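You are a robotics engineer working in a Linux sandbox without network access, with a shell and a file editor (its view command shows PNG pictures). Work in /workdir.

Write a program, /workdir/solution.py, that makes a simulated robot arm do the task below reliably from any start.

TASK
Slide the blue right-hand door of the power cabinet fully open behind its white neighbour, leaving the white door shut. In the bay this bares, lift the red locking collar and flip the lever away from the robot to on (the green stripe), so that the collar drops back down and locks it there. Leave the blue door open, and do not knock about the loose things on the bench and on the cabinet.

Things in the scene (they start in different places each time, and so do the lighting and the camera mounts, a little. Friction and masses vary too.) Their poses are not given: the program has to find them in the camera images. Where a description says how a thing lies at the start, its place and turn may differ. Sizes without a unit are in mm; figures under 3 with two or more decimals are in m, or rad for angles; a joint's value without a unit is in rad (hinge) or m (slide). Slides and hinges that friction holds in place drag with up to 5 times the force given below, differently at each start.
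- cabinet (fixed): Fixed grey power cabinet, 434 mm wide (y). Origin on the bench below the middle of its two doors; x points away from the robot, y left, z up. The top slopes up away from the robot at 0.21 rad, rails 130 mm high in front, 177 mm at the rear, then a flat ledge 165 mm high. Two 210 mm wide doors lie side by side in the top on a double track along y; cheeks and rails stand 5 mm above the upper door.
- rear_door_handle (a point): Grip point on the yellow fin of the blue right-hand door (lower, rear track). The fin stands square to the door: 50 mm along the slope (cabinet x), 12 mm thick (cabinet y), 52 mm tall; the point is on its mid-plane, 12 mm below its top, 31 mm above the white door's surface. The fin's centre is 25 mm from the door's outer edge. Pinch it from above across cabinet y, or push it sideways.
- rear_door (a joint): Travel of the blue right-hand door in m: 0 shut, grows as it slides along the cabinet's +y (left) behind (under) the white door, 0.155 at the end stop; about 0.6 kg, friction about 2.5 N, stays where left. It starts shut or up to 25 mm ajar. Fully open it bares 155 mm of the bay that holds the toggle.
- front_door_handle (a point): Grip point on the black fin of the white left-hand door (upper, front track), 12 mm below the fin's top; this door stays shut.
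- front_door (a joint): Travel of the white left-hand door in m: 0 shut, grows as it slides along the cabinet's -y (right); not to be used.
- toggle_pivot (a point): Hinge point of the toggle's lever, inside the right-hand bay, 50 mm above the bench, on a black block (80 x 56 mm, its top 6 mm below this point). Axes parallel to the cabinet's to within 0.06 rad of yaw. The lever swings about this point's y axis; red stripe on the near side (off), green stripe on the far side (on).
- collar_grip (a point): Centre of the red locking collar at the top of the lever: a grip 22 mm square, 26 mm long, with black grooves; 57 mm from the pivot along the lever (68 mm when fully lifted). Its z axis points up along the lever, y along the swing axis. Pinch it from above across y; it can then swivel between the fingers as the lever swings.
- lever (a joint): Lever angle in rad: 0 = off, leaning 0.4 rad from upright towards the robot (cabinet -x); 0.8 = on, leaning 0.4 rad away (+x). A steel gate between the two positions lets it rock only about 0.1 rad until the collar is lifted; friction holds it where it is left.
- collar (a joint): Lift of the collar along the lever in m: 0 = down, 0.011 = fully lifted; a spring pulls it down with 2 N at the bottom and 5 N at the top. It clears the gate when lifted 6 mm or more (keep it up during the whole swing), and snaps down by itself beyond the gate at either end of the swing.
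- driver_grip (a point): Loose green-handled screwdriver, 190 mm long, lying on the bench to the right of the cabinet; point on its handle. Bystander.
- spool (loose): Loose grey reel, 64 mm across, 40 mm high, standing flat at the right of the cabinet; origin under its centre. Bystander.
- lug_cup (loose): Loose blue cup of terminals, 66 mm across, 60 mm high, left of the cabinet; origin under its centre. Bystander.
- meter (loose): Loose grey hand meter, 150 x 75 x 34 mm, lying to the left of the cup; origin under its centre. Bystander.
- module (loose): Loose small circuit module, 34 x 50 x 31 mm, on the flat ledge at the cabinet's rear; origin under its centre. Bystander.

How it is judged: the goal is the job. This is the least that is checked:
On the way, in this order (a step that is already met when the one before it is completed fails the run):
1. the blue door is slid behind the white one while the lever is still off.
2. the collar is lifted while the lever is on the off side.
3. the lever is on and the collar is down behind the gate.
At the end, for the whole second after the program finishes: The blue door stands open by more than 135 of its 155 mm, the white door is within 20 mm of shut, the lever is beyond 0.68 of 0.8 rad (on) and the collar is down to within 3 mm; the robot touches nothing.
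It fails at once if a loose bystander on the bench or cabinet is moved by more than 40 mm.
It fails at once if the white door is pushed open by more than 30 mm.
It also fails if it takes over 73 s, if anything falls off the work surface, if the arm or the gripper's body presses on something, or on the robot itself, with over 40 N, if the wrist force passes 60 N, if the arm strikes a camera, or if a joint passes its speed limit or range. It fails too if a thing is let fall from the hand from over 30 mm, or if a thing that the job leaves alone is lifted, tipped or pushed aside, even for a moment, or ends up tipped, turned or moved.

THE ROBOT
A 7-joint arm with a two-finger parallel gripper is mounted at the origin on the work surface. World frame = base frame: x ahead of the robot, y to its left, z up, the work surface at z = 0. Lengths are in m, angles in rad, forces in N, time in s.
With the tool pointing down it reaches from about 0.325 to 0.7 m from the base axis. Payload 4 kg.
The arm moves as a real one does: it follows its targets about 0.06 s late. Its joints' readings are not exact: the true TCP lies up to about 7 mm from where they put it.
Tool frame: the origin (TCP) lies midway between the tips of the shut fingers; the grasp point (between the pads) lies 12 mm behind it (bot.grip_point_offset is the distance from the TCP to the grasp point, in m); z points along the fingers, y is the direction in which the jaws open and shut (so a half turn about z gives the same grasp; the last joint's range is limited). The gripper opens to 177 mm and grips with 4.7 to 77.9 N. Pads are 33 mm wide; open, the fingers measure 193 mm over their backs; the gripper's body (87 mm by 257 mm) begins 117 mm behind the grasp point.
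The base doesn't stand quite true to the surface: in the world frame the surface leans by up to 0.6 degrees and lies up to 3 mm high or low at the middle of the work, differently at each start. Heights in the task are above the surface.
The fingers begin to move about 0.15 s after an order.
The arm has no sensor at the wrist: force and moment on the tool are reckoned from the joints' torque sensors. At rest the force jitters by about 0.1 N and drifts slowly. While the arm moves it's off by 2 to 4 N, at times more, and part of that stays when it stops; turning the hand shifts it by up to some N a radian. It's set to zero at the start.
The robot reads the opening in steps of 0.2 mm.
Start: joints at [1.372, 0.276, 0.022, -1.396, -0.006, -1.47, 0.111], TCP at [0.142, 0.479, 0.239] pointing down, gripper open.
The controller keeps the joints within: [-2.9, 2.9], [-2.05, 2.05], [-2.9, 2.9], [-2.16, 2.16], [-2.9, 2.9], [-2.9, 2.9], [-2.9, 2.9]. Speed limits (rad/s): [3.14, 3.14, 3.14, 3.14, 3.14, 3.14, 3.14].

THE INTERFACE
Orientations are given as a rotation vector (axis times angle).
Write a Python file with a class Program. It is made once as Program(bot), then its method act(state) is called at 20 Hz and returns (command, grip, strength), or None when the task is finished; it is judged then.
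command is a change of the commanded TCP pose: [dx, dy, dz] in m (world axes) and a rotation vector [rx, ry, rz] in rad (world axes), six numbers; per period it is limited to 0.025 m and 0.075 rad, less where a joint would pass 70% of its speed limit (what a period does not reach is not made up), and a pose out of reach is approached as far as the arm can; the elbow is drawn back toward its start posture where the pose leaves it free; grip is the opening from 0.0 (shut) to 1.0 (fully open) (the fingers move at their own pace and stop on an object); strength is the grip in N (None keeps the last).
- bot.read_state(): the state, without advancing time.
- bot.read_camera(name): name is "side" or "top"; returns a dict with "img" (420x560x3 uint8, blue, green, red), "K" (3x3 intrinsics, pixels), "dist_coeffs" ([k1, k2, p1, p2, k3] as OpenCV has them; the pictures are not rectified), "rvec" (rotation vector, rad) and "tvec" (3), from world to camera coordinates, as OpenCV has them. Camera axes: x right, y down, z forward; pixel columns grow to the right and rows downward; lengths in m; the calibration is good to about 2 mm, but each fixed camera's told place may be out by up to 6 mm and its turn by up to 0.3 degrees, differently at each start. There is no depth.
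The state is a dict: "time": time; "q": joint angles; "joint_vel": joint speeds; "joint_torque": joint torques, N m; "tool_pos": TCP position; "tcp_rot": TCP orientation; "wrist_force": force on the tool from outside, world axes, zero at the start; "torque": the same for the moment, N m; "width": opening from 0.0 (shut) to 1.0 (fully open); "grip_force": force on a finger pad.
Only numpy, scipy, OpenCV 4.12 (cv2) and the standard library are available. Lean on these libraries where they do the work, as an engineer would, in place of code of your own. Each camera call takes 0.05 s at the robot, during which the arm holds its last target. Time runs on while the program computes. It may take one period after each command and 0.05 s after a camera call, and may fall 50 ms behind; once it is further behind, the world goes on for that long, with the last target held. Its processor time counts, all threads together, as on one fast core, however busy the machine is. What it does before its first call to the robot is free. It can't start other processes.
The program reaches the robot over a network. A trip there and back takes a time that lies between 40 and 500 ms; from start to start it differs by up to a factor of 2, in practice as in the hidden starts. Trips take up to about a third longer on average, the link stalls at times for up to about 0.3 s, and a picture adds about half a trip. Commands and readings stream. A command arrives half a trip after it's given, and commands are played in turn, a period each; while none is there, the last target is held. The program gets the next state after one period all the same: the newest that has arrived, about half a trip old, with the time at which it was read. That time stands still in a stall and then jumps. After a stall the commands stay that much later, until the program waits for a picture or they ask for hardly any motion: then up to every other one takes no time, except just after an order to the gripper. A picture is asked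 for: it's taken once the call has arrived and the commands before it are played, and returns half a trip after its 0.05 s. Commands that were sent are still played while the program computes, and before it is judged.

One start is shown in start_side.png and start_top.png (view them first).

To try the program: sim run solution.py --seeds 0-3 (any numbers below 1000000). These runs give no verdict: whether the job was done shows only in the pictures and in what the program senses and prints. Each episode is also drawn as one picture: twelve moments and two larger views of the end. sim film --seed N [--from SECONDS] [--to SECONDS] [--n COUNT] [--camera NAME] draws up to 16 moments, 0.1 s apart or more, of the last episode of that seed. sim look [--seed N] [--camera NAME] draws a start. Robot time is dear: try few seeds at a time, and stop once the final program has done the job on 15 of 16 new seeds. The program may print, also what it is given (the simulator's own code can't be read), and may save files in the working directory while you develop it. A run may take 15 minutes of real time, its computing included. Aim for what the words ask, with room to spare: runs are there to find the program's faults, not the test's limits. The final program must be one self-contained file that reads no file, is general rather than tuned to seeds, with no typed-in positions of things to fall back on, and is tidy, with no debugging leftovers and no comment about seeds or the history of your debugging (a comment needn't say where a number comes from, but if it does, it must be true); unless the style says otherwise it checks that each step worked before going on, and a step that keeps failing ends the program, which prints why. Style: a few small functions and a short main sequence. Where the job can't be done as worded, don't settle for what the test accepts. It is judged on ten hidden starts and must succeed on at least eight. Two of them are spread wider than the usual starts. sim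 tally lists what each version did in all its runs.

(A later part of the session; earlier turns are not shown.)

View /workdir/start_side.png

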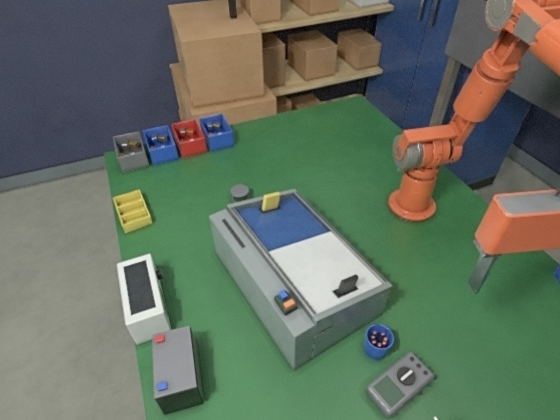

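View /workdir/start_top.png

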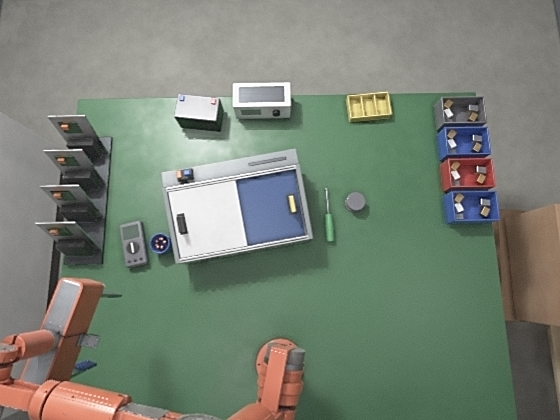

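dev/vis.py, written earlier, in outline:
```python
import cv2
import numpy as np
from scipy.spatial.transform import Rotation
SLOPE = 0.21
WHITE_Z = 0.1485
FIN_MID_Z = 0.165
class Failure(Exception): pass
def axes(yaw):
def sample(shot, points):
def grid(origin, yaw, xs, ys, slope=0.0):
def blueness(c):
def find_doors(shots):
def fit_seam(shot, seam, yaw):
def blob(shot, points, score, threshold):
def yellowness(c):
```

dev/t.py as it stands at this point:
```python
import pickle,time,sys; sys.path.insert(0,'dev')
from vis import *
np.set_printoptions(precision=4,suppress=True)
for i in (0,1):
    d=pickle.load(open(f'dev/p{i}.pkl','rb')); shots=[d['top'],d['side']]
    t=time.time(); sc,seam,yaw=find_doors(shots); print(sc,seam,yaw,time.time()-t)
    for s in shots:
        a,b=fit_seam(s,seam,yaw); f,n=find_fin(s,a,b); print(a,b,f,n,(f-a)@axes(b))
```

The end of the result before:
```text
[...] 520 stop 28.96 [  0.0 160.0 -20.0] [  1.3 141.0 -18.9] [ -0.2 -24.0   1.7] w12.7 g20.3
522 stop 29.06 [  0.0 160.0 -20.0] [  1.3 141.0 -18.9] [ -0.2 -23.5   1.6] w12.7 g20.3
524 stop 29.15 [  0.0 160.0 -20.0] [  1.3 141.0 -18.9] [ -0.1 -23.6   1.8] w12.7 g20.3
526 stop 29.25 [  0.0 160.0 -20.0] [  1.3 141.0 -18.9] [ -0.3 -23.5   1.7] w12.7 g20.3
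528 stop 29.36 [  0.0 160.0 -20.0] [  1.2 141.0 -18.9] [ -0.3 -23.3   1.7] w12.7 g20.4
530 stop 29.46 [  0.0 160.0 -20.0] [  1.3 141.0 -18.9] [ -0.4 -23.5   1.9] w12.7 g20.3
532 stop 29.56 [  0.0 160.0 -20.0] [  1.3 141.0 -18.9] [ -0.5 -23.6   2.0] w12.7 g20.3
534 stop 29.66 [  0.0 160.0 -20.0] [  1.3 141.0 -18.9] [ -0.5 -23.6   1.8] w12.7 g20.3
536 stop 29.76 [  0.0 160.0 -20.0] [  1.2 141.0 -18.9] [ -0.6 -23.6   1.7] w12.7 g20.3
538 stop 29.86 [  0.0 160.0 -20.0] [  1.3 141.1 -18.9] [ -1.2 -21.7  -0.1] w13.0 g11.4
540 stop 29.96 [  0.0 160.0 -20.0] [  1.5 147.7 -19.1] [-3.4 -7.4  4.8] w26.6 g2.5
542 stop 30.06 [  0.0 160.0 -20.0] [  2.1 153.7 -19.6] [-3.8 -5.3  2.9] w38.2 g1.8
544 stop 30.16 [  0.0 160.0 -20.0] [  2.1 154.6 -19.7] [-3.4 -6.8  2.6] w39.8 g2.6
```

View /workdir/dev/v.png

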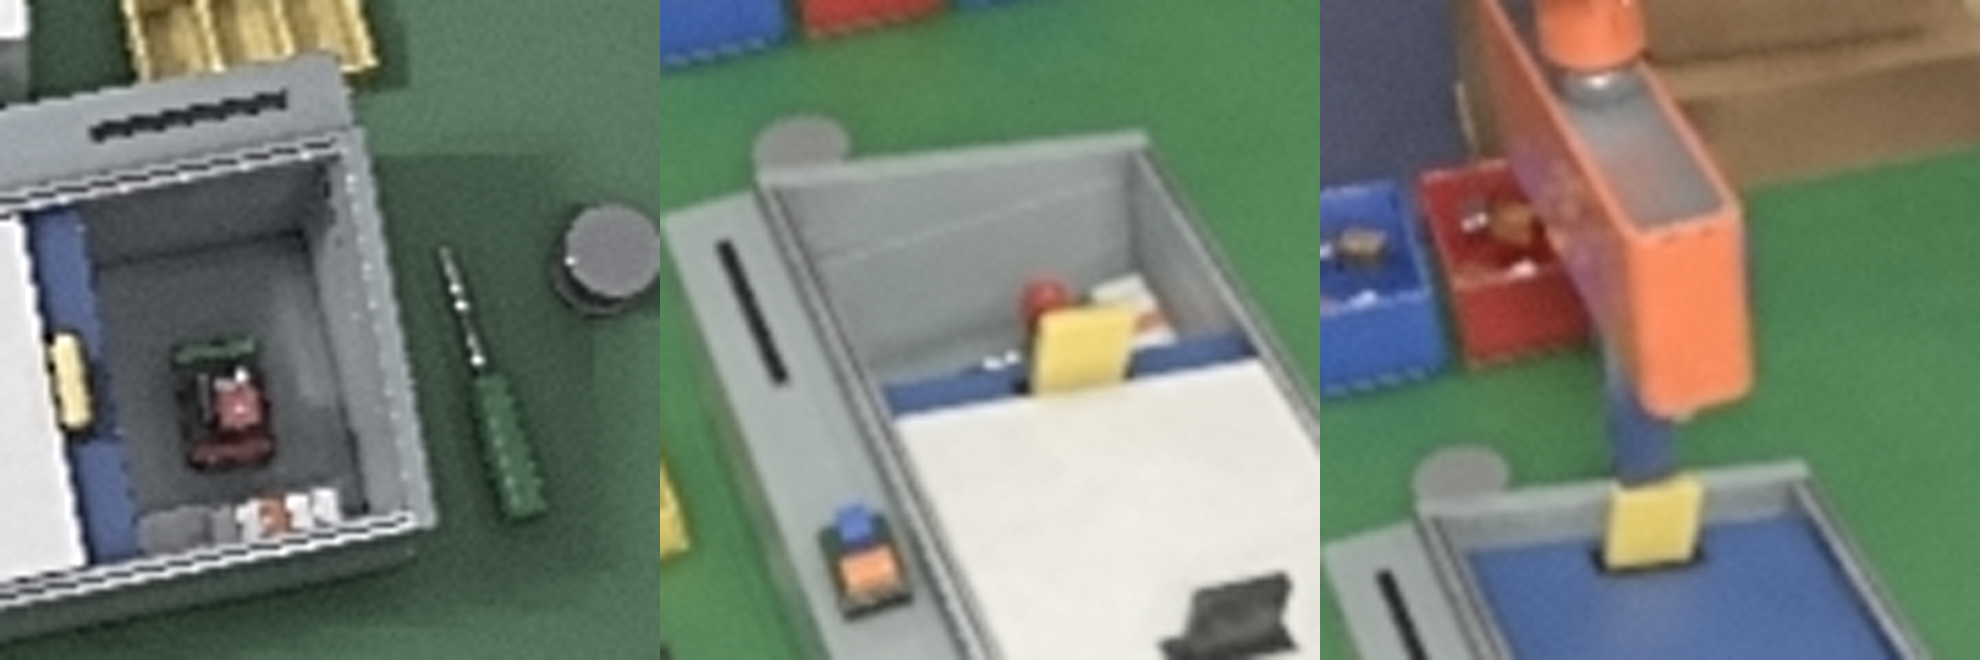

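```bash
cd /workdir; cat > dev/v4.py <<'E'
import pickle,sys; sys.path.insert(0,'dev')
from vis import *
np.set_printoptions(precision=4,suppress=True)
r=pickle.load(open('dev/e1.pkl','rb')); top=r['s2'][0]
sc,seam,yaw=find_doors(r['s0'])
for s,s2 in zip(r['s0'],r['s2']):
    a,b=fit_seam(s,seam,yaw); f,n=find_fin(s,a,b); f2,n2=find_fin(s2,a,b); print(a,b,(f-a)@axes(b),(f2-a)@axes(b),n,n2)
seam,yaw=fit_seam(r['s0'][0],seam,yaw); f2,_=find_fin(top,seam,yaw)
o=np.array([f2[0],f2[1],0.044])
P=grid(o,yaw,np.arange(0.08,-0.08,-0.00025),np.arange(-0.02,-0.18,-0.00025))
c=sample(top,P)
red=(c[...,2]-c[...,1]); 
ims=[np.clip(c*1.8,0,255),np.dstack([np.clip(128+red*2.5,0,255)]*3),np.dstack([np.clip(128+250*red/(c.max(-1)+20),0,255)]*3)]
ims=[i.astype('u1').copy() for i in ims]
for o in ims:
    for k in range(0,640,80):
        for j in range(0,640,80): cv2.drawMarker(o,(k,j),(0,255,255),0,8)
cv2.imwrite('dev/v.png',np.hstack(ims))
E
python3 dev/v4.py; sim film --seed 2 --from 35 --n 1 --camera x
```

View /workdir/dev/v.png

```text
[ 0.62   -0.0387  0.1485] 0.08580336501235998 [-0.0119 -0.1492  0.0165] [-0.0117 -0.0089  0.0165] 1391 1235
[ 0.62   -0.0327  0.1485] 0.08458746524937939 [-0.0094 -0.1491  0.0165] [-0.0115 -0.0119  0.0165] 4724 4482
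refused: cameras: side, top
```

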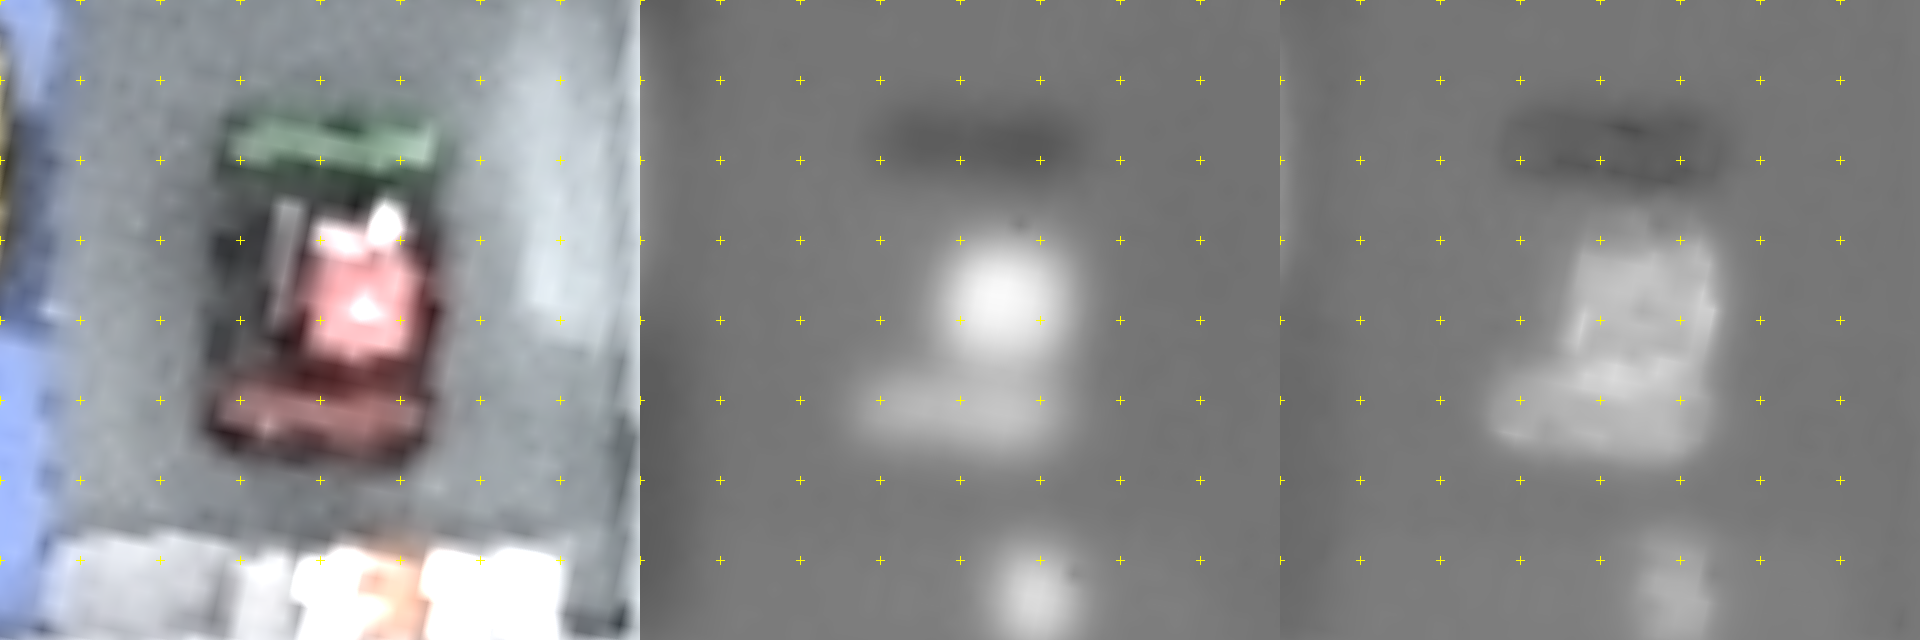

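```bash
cd /workdir; cat > solution.py <<'E'
"""Open the cabinet's blue door, then lift the collar and flip the toggle to on.

The cameras find the things to about a centimetre. The hand then feels for the
door's fin, which tells the offset between the top camera and the arm, and that
offset carries over to the toggle. The arm is springy, so it is pressed a little
against each end stop and its measured position tells how far things really went.
"""
from collections import deque
from dataclasses import dataclass

import cv2
import numpy as np
from scipy.spatial.transform import Rotation

cv2.setNumThreads(1)

PERIOD = 0.05
FULL_OPENING = 0.177
TRAVEL_Z = 0.26
LAST_RETRY_TIME = 55.0
UP = np.array([0.0, 0.0, 1.0])

# Cabinet. The seam is the white door's right edge.
SLOPE = 0.21
WHITE_DOOR_Z = 0.1485
FIN_CENTRE_Z = 0.165
FIN_LENGTH, FIN_THICKNESS, FIN_HEIGHT = 0.050, 0.012, 0.052
FIN_DEPTH = 0.020                  # how far the fingertips reach down the fin
OPEN_GAP = 0.010                   # from the fin's centre to the seam when fully open

# Toggle. Lever angles are from upright, positive away from the robot.
BLOCK_Z, PIVOT_Z = 0.044, 0.050
OFF, ON = -0.4, 0.4
COLLAR_RADIUS, COLLAR_WIDTH, COLLAR_LIFT = 0.057, 0.022, 0.011
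PRELOAD = 0.004                    # the target leads the lifted collar by this much


class Failure(Exception):
    """A step did not have the effect it should."""


def check(condition, reason):
    if not condition:
        raise Failure(reason)


@dataclass
class Cabinet:
    seam: np.ndarray               # as the top camera sees it
    yaw: float
    fin: np.ndarray                # as the top camera last saw it
    offset: np.ndarray             # arm coordinates minus top camera coordinates

    def gap(self):
        return (self.seam - self.fin) @ axes(self.yaw)[:, 1]


def axes(yaw, slope=0.0):
    """Columns x, y, z of a frame turned by yaw whose x axis climbs by slope."""
    return Rotation.from_euler("yz", [-slope, yaw]).as_matrix()


def along_lever(angle):
    return np.array([np.sin(angle), 0.0, np.cos(angle)])


# ---------------------------------------------------------------- vision

def grid(origin, yaw, xs, ys, slope=0.0):
    """World points on a plane through origin: rows along its x, columns along its y."""
    x, y = np.meshgrid(xs, ys, indexing="ij")
    return origin + np.dstack([x, y, x * np.tan(slope)]) @ axes(yaw).T


def colours(shot, points):
    """The blue, green and red images that a picture shows on a grid of world points."""
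    pixels, _ = cv2.projectPoints(points.reshape(-1, 3), shot["rvec"], shot["tvec"],
                                  shot["K"], shot["dist_coeffs"])
    pixels = pixels.reshape(*points.shape[:2], 2).astype(np.float32)
    return cv2.split(cv2.remap(shot["img"].astype(np.float32), pixels, None, cv2.INTER_LINEAR))


def find_doors(shots):
    """Rough seam centre and yaw: the best place for a blue panel right of a white one."""
    points = grid(WHITE_DOOR_Z * UP, 0, np.arange(0.15, 0.9, 0.01), np.arange(-0.55, 0.55, 0.01))
    b, g, r = np.stack([colours(shot, points) for shot in shots], axis=1)
    blue = np.clip((b - np.maximum(g, r)) / (b + 20) / 0.15, 0, 1).mean(0)
    white = np.clip((np.min([b, g, r], axis=0) - 120) / 80, 0, 1).mean(0)
    span = np.linspace(-0.24, 0.24, 49)
    fits = []
    for yaw in np.arange(-1.2, 1.21, 0.06):
        x, y, _ = np.moveaxis(grid(0, -yaw, span, span), -1, 0)
        right, left = ((abs(x) < 0.1) & side for side in (abs(y + 0.08) < 0.08, abs(y - 0.1) < 0.1))
        score = sum(cv2.filter2D(image, -1, panel / panel.sum(), borderType=cv2.BORDER_CONSTANT)
                    for image, panel in ((blue, right), (white - blue, left)))
        fits.append((score.max(), points.reshape(-1, 3)[score.argmax()], yaw))
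    score, seam, yaw = max(fits, key=lambda fit: fit[0])
    check(score > 1.0, "the cabinet's doors are not to be seen")
    return seam, yaw


def fit_seam(shot, seam, yaw):
    """Refine seam and yaw on the step from blue to white."""
    xs, ys = np.linspace(-0.07, 0.07, 57), np.arange(-0.025, 0.025, 0.0005)
    for _ in range(2):
        red = cv2.GaussianBlur(colours(shot, grid(seam, yaw, xs, ys, SLOPE))[2], (0, 0), 3)
        turn, shift = np.polyfit(xs, ys[np.gradient(red, axis=1).argmax(1)], 1)
        seam, yaw = seam + shift * axes(yaw)[:, 1], yaw + np.arctan(turn)
    return seam, yaw


def find_fin(shot, seam, yaw):
    """Centre of the yellow fin."""
    points = grid(np.append(seam[:2], FIN_CENTRE_Z), yaw,
                  np.arange(-0.08, 0.08, 0.001), np.arange(-0.22, 0.04, 0.001))
    b, g, r = colours(shot, points)
    yellow = (np.minimum(g, r) - b) / (g + 20) > 0.08
    count, labels, stats, _ = cv2.connectedComponentsWithStats(yellow.astype(np.uint8))
    areas = stats[1:, cv2.CC_STAT_AREA]
    check(count > 1 and areas.max() > 250, "the yellow fin is not to be seen")
    return points[labels == 1 + areas.argmax()].mean(0)


def draw_toggle(eye, turn, angle):
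    """Red minus green of stripes and collar, on a 1 mm grid on the block, seen from eye."""
    x, y, _ = np.moveaxis(grid(0, -turn, np.arange(-50, 71), np.arange(-45, 46)), -1, 0)
    picture = (abs(y) < 25) * (1.0 * (abs(x + 33.5) < 5) - 0.7 * (abs(x - 33.5) < 5))
    collar = (PIVOT_Z - BLOCK_Z) * UP + (COLLAR_RADIUS + 0.008) * along_lever(angle)
    cx, cy, _ = 1000 * (eye + (collar - eye) * eye[2] / (eye[2] - collar[2]))
    picture[(abs(x - cx) < 12) & (abs(y - cy) < 12)] = 1.6
    return cv2.GaussianBlur(picture.astype(np.float32), (0, 0), 3.5)


def find_toggle(shot, cabinet):
    """The toggle's pivot, its yaw, and whether the lever stands at OFF or ON."""
    frame = axes(cabinet.yaw)
    bay = np.append(cabinet.fin[:2], BLOCK_Z) - 0.105 * frame[:, 1]
    points = grid(bay, cabinet.yaw, np.arange(-0.1, 0.13, 0.001), np.arange(-0.1, 0.1, 0.001))
    _, g, r = colours(shot, points)
    eye = -Rotation.from_rotvec(shot["rvec"]).inv().apply(shot["tvec"])
    fits = []
    for angle in (OFF, ON):
        for turn in np.linspace(-0.06, 0.06, 7):
            template = draw_toggle((eye - bay) @ frame, turn, angle)
            _, score, _, (col, row) = cv2.minMaxLoc(
                cv2.matchTemplate(r - g, template, cv2.TM_CCOEFF_NORMED))
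            fits.append((score, points[row + 50, col + 45], cabinet.yaw + turn, angle))
    score, block, yaw, angle = max(fits, key=lambda fit: fit[0])
    check(score > 0.6, "the toggle is not to be seen")
    return np.append(block[:2], PIVOT_Z), yaw, angle


# ---------------------------------------------------------------- arm

class Arm:
    """Keeps the commanded pose. Motions are generators that yield one command a period."""

    def __init__(self, bot):
        self.bot = bot
        self.states = deque([bot.read_state()], maxlen=4)
        self.fresh = True
        self.grip, self.strength = 1.0, 20.0
        self.anchor()

    def update(self, state):
        self.fresh = state["time"] > self.time
        if self.fresh:
            self.states.append(state)

    @property
    def time(self):
        return self.states[-1]["time"]

    @property
    def pos(self):
        return self.states[-1]["tool_pos"]

    @property
    def width(self):
        return self.states[-1]["width"] * FULL_OPENING

    @property
    def force(self):
        return np.mean([state["wrist_force"] for state in self.states][-2:], axis=0)

    def anchor(self):
        """At rest and touching nothing: take the measured pose as the commanded one."""
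        self.target = self.pos.copy()
        self.turn = Rotation.from_rotvec(self.states[-1]["tcp_rot"])

    def step(self, target, turn=None):
        turn = self.turn if turn is None else turn
        command = np.r_[target - self.target, (turn * self.turn.inv()).as_rotvec()]
        self.target, self.turn = target, turn
        yield command, self.grip, self.strength

    def settle(self):
        """Wait until all commands are played and arm and fingers are still."""
        self.bot.read_camera("top")        # returns only after the commands before it
        self.states = deque([self.bot.read_state()], maxlen=4)
        for _ in range(30):
            yield from self.step(self.target)
            recent = [np.append(s["tool_pos"], s["width"] * FULL_OPENING) for s in self.states]
            if len(recent) == 4 and np.ptp(recent, axis=0).max() < 0.0004:
                return

    def move(self, goal, frame=None, speed=0.3):
        """Go straight to goal, turning the hand to point down frame's z, jaws across its y."""
        start, turn = self.target, self.turn
        wanted = turn if frame is None else Rotation.from_matrix(frame * [1, -1, -1])
        swing = (wanted * turn.inv()).as_rotvec()
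        distance = np.linalg.norm(goal - start)
        duration = max(distance / speed, np.sqrt(4 * distance), np.linalg.norm(swing) / 0.9, 0.2)
        for share in ease(duration):
            yield from self.step(start + share * (goal - start),
                                 Rotation.from_rotvec(share * swing) * turn)

    def jaws(self, opening, strength=20.0):
        self.grip, self.strength = opening / FULL_OPENING, strength
        for _ in range(3):
            yield from self.step(self.target)
        yield from self.settle()

    def push(self, direction, reach, force, speed):
        """Creep on until the resistance has grown by force; False if it doesn't within reach."""
        start, before = self.target, self.force
        while (self.target - start) @ direction < reach:
            if (before - self.force) @ direction > force:
                yield from self.settle()
                if (before - self.force) @ direction > force:
                    return True
            yield from self.step(self.target + self.fresh * speed * PERIOD * direction)
        yield from self.settle()
        return (before - self.force) @ direction > force

    def hover(self, point, frame, opening):
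        """Come to rest at a free point, with the jaws at the given opening."""
        self.grip = opening / FULL_OPENING
        yield from self.move(point, frame)
        yield from self.settle()
        self.anchor()

    def pinch(self, point, size, strength, what):
        """Lower the open jaws to point and shut them; the arm gives way and centres itself."""
        yield from self.move(point, speed=0.06)
        yield from self.settle()
        check(np.linalg.norm(self.pos - point) < 0.004, f"the fingers can't get round the {what}")
        yield from self.jaws(0.0, strength)
        check(abs(self.width - size) < 0.004, f"the fingers missed the {what}")
        yield from self.move(self.pos)

    def rise(self):
        yield from self.move(np.append(self.target[:2], TRAVEL_Z))


def ease(duration):
    """Shares from just above 0 to 1, one a period, starting and ending gently."""
    return (1 - np.cos(np.linspace(0, np.pi, int(duration / PERIOD) + 2)[1:])) / 2


# ---------------------------------------------------------------- the job

def stand_aside(arm, cabinet, frame):
    """Go to the cabinet's left, clear of the top camera's view of the bay."""
    bearing = np.arctan2(cabinet.seam[1], cabinet.seam[0]) + 0.7
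    yield from arm.move(axes(bearing) @ [0.46, 0.0, TRAVEL_Z], frame)


def look_into_bay(arm, cabinet):
    yield from arm.rise()
    yield from stand_aside(arm, cabinet, axes(cabinet.yaw))
    shot = arm.bot.read_camera("top")
    cabinet.fin = find_fin(shot, cabinet.seam, cabinet.yaw)
    return shot


def locate_cabinet(arm):
    shots = [arm.bot.read_camera(name) for name in ("top", "side")]
    rough = find_doors(shots)
    (seam, yaw), (_, side_yaw) = fits = [fit_seam(shot, *rough) for shot in shots]
    fin, side_fin = (find_fin(shot, *fit) for shot, fit in zip(shots, fits))
    check(abs(yaw - side_yaw) < 0.08 and np.linalg.norm(fin - side_fin) < 0.04,
          "the cameras disagree about the cabinet")
    cabinet = Cabinet(seam, (yaw + side_yaw) / 2, fin, (side_fin - fin) / 3)
    arm.grip = 0.0
    yield from stand_aside(arm, cabinet, axes(cabinet.yaw + np.pi / 2))
    return cabinet


def fin_top(cabinet):
    return cabinet.fin + cabinet.offset + FIN_HEIGHT / 2 * axes(cabinet.yaw, SLOPE)[:, 2]


def feel_fin(arm, cabinet):
    """Correct the offset by touching the fin's top and pinching it lengthways."""
    uphill, left, normal = axes(cabinet.yaw, SLOPE).T
    crosswise = np.column_stack([left, -uphill, normal])
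    arm.grip = 0.0
    yield from arm.move(fin_top(cabinet) + 0.06 * normal, crosswise)
    yield from arm.hover(fin_top(cabinet) + 0.016 * normal, crosswise, 0.0)
    check((yield from arm.push(-normal, 0.036, 4.0, 0.01)), "the fin's top was not felt")
    cabinet.offset += (arm.pos - fin_top(cabinet)) @ normal * normal

    yield from arm.move(fin_top(cabinet) + 0.012 * normal)
    yield from arm.jaws(FIN_LENGTH + 0.045)
    yield from arm.pinch(fin_top(cabinet) - 0.015 * normal, FIN_LENGTH, 25.0, "fin")
    cabinet.offset += (arm.pos - fin_top(cabinet)) @ uphill * uphill
    yield from arm.jaws(FIN_LENGTH + 0.025)
    yield from arm.move(fin_top(cabinet) + 0.025 * normal)


def open_door(arm, cabinet):
    """Slide the blue door against its stop; returns a picture of the open bay."""
    frame = axes(cabinet.yaw, SLOPE)
    _, left, normal = frame.T
    yield from arm.hover(fin_top(cabinet) + 0.025 * normal, frame, FIN_THICKNESS + 0.04)
    yield from arm.pinch(fin_top(cabinet) - FIN_DEPTH * normal, FIN_THICKNESS, 30.0, "fin")

    travel = cabinet.gap() - OPEN_GAP
    yield from arm.move(arm.target + max(travel - 0.008, 0.0) * left, speed=0.07)
    yield from arm.settle()
    stopped = yield from arm.push(left, 0.04, 7.0, 0.012)
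    yield from arm.move(arm.pos)
    yield from arm.settle()
    held_at = arm.pos
    yield from arm.jaws(FIN_THICKNESS + 0.02)

    shot = yield from look_into_bay(arm, cabinet)
    cabinet.offset += (held_at - fin_top(cabinet)) @ left * left
    check(stopped and cabinet.gap() < OPEN_GAP + 0.007, "the blue door is not at its end stop")
    return shot


def swing_lever(arm, frame):
    """With the collar pinched: lift it, carry it over the gate and set it down."""
    pivot = arm.pos - COLLAR_RADIUS * frame @ along_lever(OFF)
    lifted = COLLAR_RADIUS + COLLAR_LIFT

    def at(radius, angle):
        return pivot + radius * frame @ along_lever(angle)

    def radius():
        return np.linalg.norm(arm.pos - pivot)

    yield from arm.move(at(lifted + PRELOAD, OFF), speed=0.02)
    yield from arm.settle()
    check(radius() > lifted - 0.003, "the collar did not lift")

    for share in ease(2.5):
        yield from arm.step(at(lifted + PRELOAD, OFF + share * (ON - OFF)))
    yield from arm.settle()
    stopped = yield from arm.push(frame @ along_lever(ON + np.pi / 2), 0.025, 5.0, 0.01)
    x, _, z = (arm.pos - pivot) @ frame
    check(stopped and np.arctan2(x, z) > ON - 0.1, "the lever did not swing over")

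    high = radius()
    yield from arm.move(arm.target - (COLLAR_LIFT + PRELOAD) * frame @ along_lever(ON), speed=0.02)
    yield from arm.settle()
    check(high - radius() > COLLAR_LIFT - 0.003, "the collar did not go down behind the gate")
    yield from arm.move(arm.pos)


def switch_on(arm, cabinet, shot):
    pivot, yaw, _ = find_toggle(shot, cabinet)
    frame = axes(yaw)
    collar = pivot + cabinet.offset + COLLAR_RADIUS * frame @ along_lever(OFF)
    tips = collar - arm.bot.grip_point_offset * UP
    arm.grip = (COLLAR_WIDTH + 0.024) / FULL_OPENING
    yield from arm.move(np.append(tips[:2], TRAVEL_Z), frame)
    yield from arm.hover(tips + 0.045 * UP, frame, COLLAR_WIDTH + 0.024)
    yield from arm.pinch(tips, COLLAR_WIDTH, 25.0, "collar")
    yield from swing_lever(arm, frame)
    yield from arm.jaws(COLLAR_WIDTH + 0.024)
    shot = yield from look_into_bay(arm, cabinet)
    check(find_toggle(shot, cabinet)[2] == ON, "the lever is not seen to be on")


def job(arm):
    try:
        cabinet = yield from locate_cabinet(arm)
        yield from feel_fin(arm, cabinet)
        shot = yield from open_door(arm, cabinet)
        yield from switch_on(arm, cabinet, shot)
        print("Done: the blue door is open and the lever is locked on.")
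    except Failure as failure:
        print(f"Giving up: {failure}.")
        yield from arm.move(arm.pos)
        yield from arm.jaws(arm.width + 0.02)
        yield from arm.rise()


class Program:
    def __init__(self, bot):
        self.arm = Arm(bot)
        self.commands = job(self.arm)

    def act(self, state):
        self.arm.update(state)
        return next(self.commands, None)
E
cat > dev/tail.py <<'E'

# ---- dev logging
import pickle, os, time as _t
np.set_printoptions(precision=4,suppress=True,linewidth=200)
_P=Program
class _Bot:
    def __init__(s,b,rec): s.b=b; s.rec=rec; s.grip_point_offset=b.grip_point_offset
    def read_state(s): return s.b.read_state()
    def read_camera(s,n):
        import sys
        r=s.b.read_camera(n)
        if sys._getframe(1).f_code.co_name!='settle': s.rec['shots'].append((n,r))
        return r
_C=Cabinet
_cabs=[]
def Cabinet(*a,**k):
    c=_C(*a,**k); _cabs.append(c); print('cab',c); return c
_ft=find_toggle
def find_toggle(*a):
    r=_ft(*a); print('toggle',r,'gap %.4f'%_cabs[-1].gap(),'offset',_cabs[-1].offset); return r
class Program(_P):
    def __init__(s,bot):
        s.rec={'shots':[],'log':[]}; super().__init__(_Bot(bot,s.rec))
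    def act(s,state):
        r=super().act(state)
        g=s.commands; names=[]
        while g is not None and getattr(g,'gi_frame',None) is not None:
            names.append(g.gi_code.co_name); g=g.gi_yieldfrom
        s.rec['log'].append(('/'.join(n for n in names[1:] if n not in('step','attempt')),s.arm.target.copy(),state,s.arm.grip))
        if r is None:
            s.rec['cab']=vars(_cabs[-1]) if _cabs else None
            name='/workdir/dev/r_%d.pkl'%(_t.time()*100%1e7); print(name)
            pickle.dump(s.rec,open(name,'wb'))
        return r
E
cat > dev/t.py <<'E'
import pickle,time,sys; sys.path.insert(0,'.')
from solution import *
np.set_printoptions(precision=4,suppress=True)
r=pickle.load(open('dev/e1.pkl','rb'))
t=time.process_time(); seam,yaw=fit_seam(r['s0'][0],*find_doors(r['s0'])); c=Cabinet(seam,yaw,find_fin(r['s2'][0],seam,yaw),0); print(c,time.process_time()-t)
t=time.process_time();print(find_toggle(r['s2'][0],c),time.process_time()-t)
E
python3 dev/t.py
```

```text
Cabinet(seam=array([ 0.6205, -0.0387,  0.1485]), yaw=np.float64(0.08594698859465275), fin=array([ 0.6092, -0.0486,  0.165 ]), offset=0) 2.880595068
(array([ 0.6289, -0.1493,  0.05  ]), np.float64(0.025946988594652748), -0.4) 0.33170610100000086
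```

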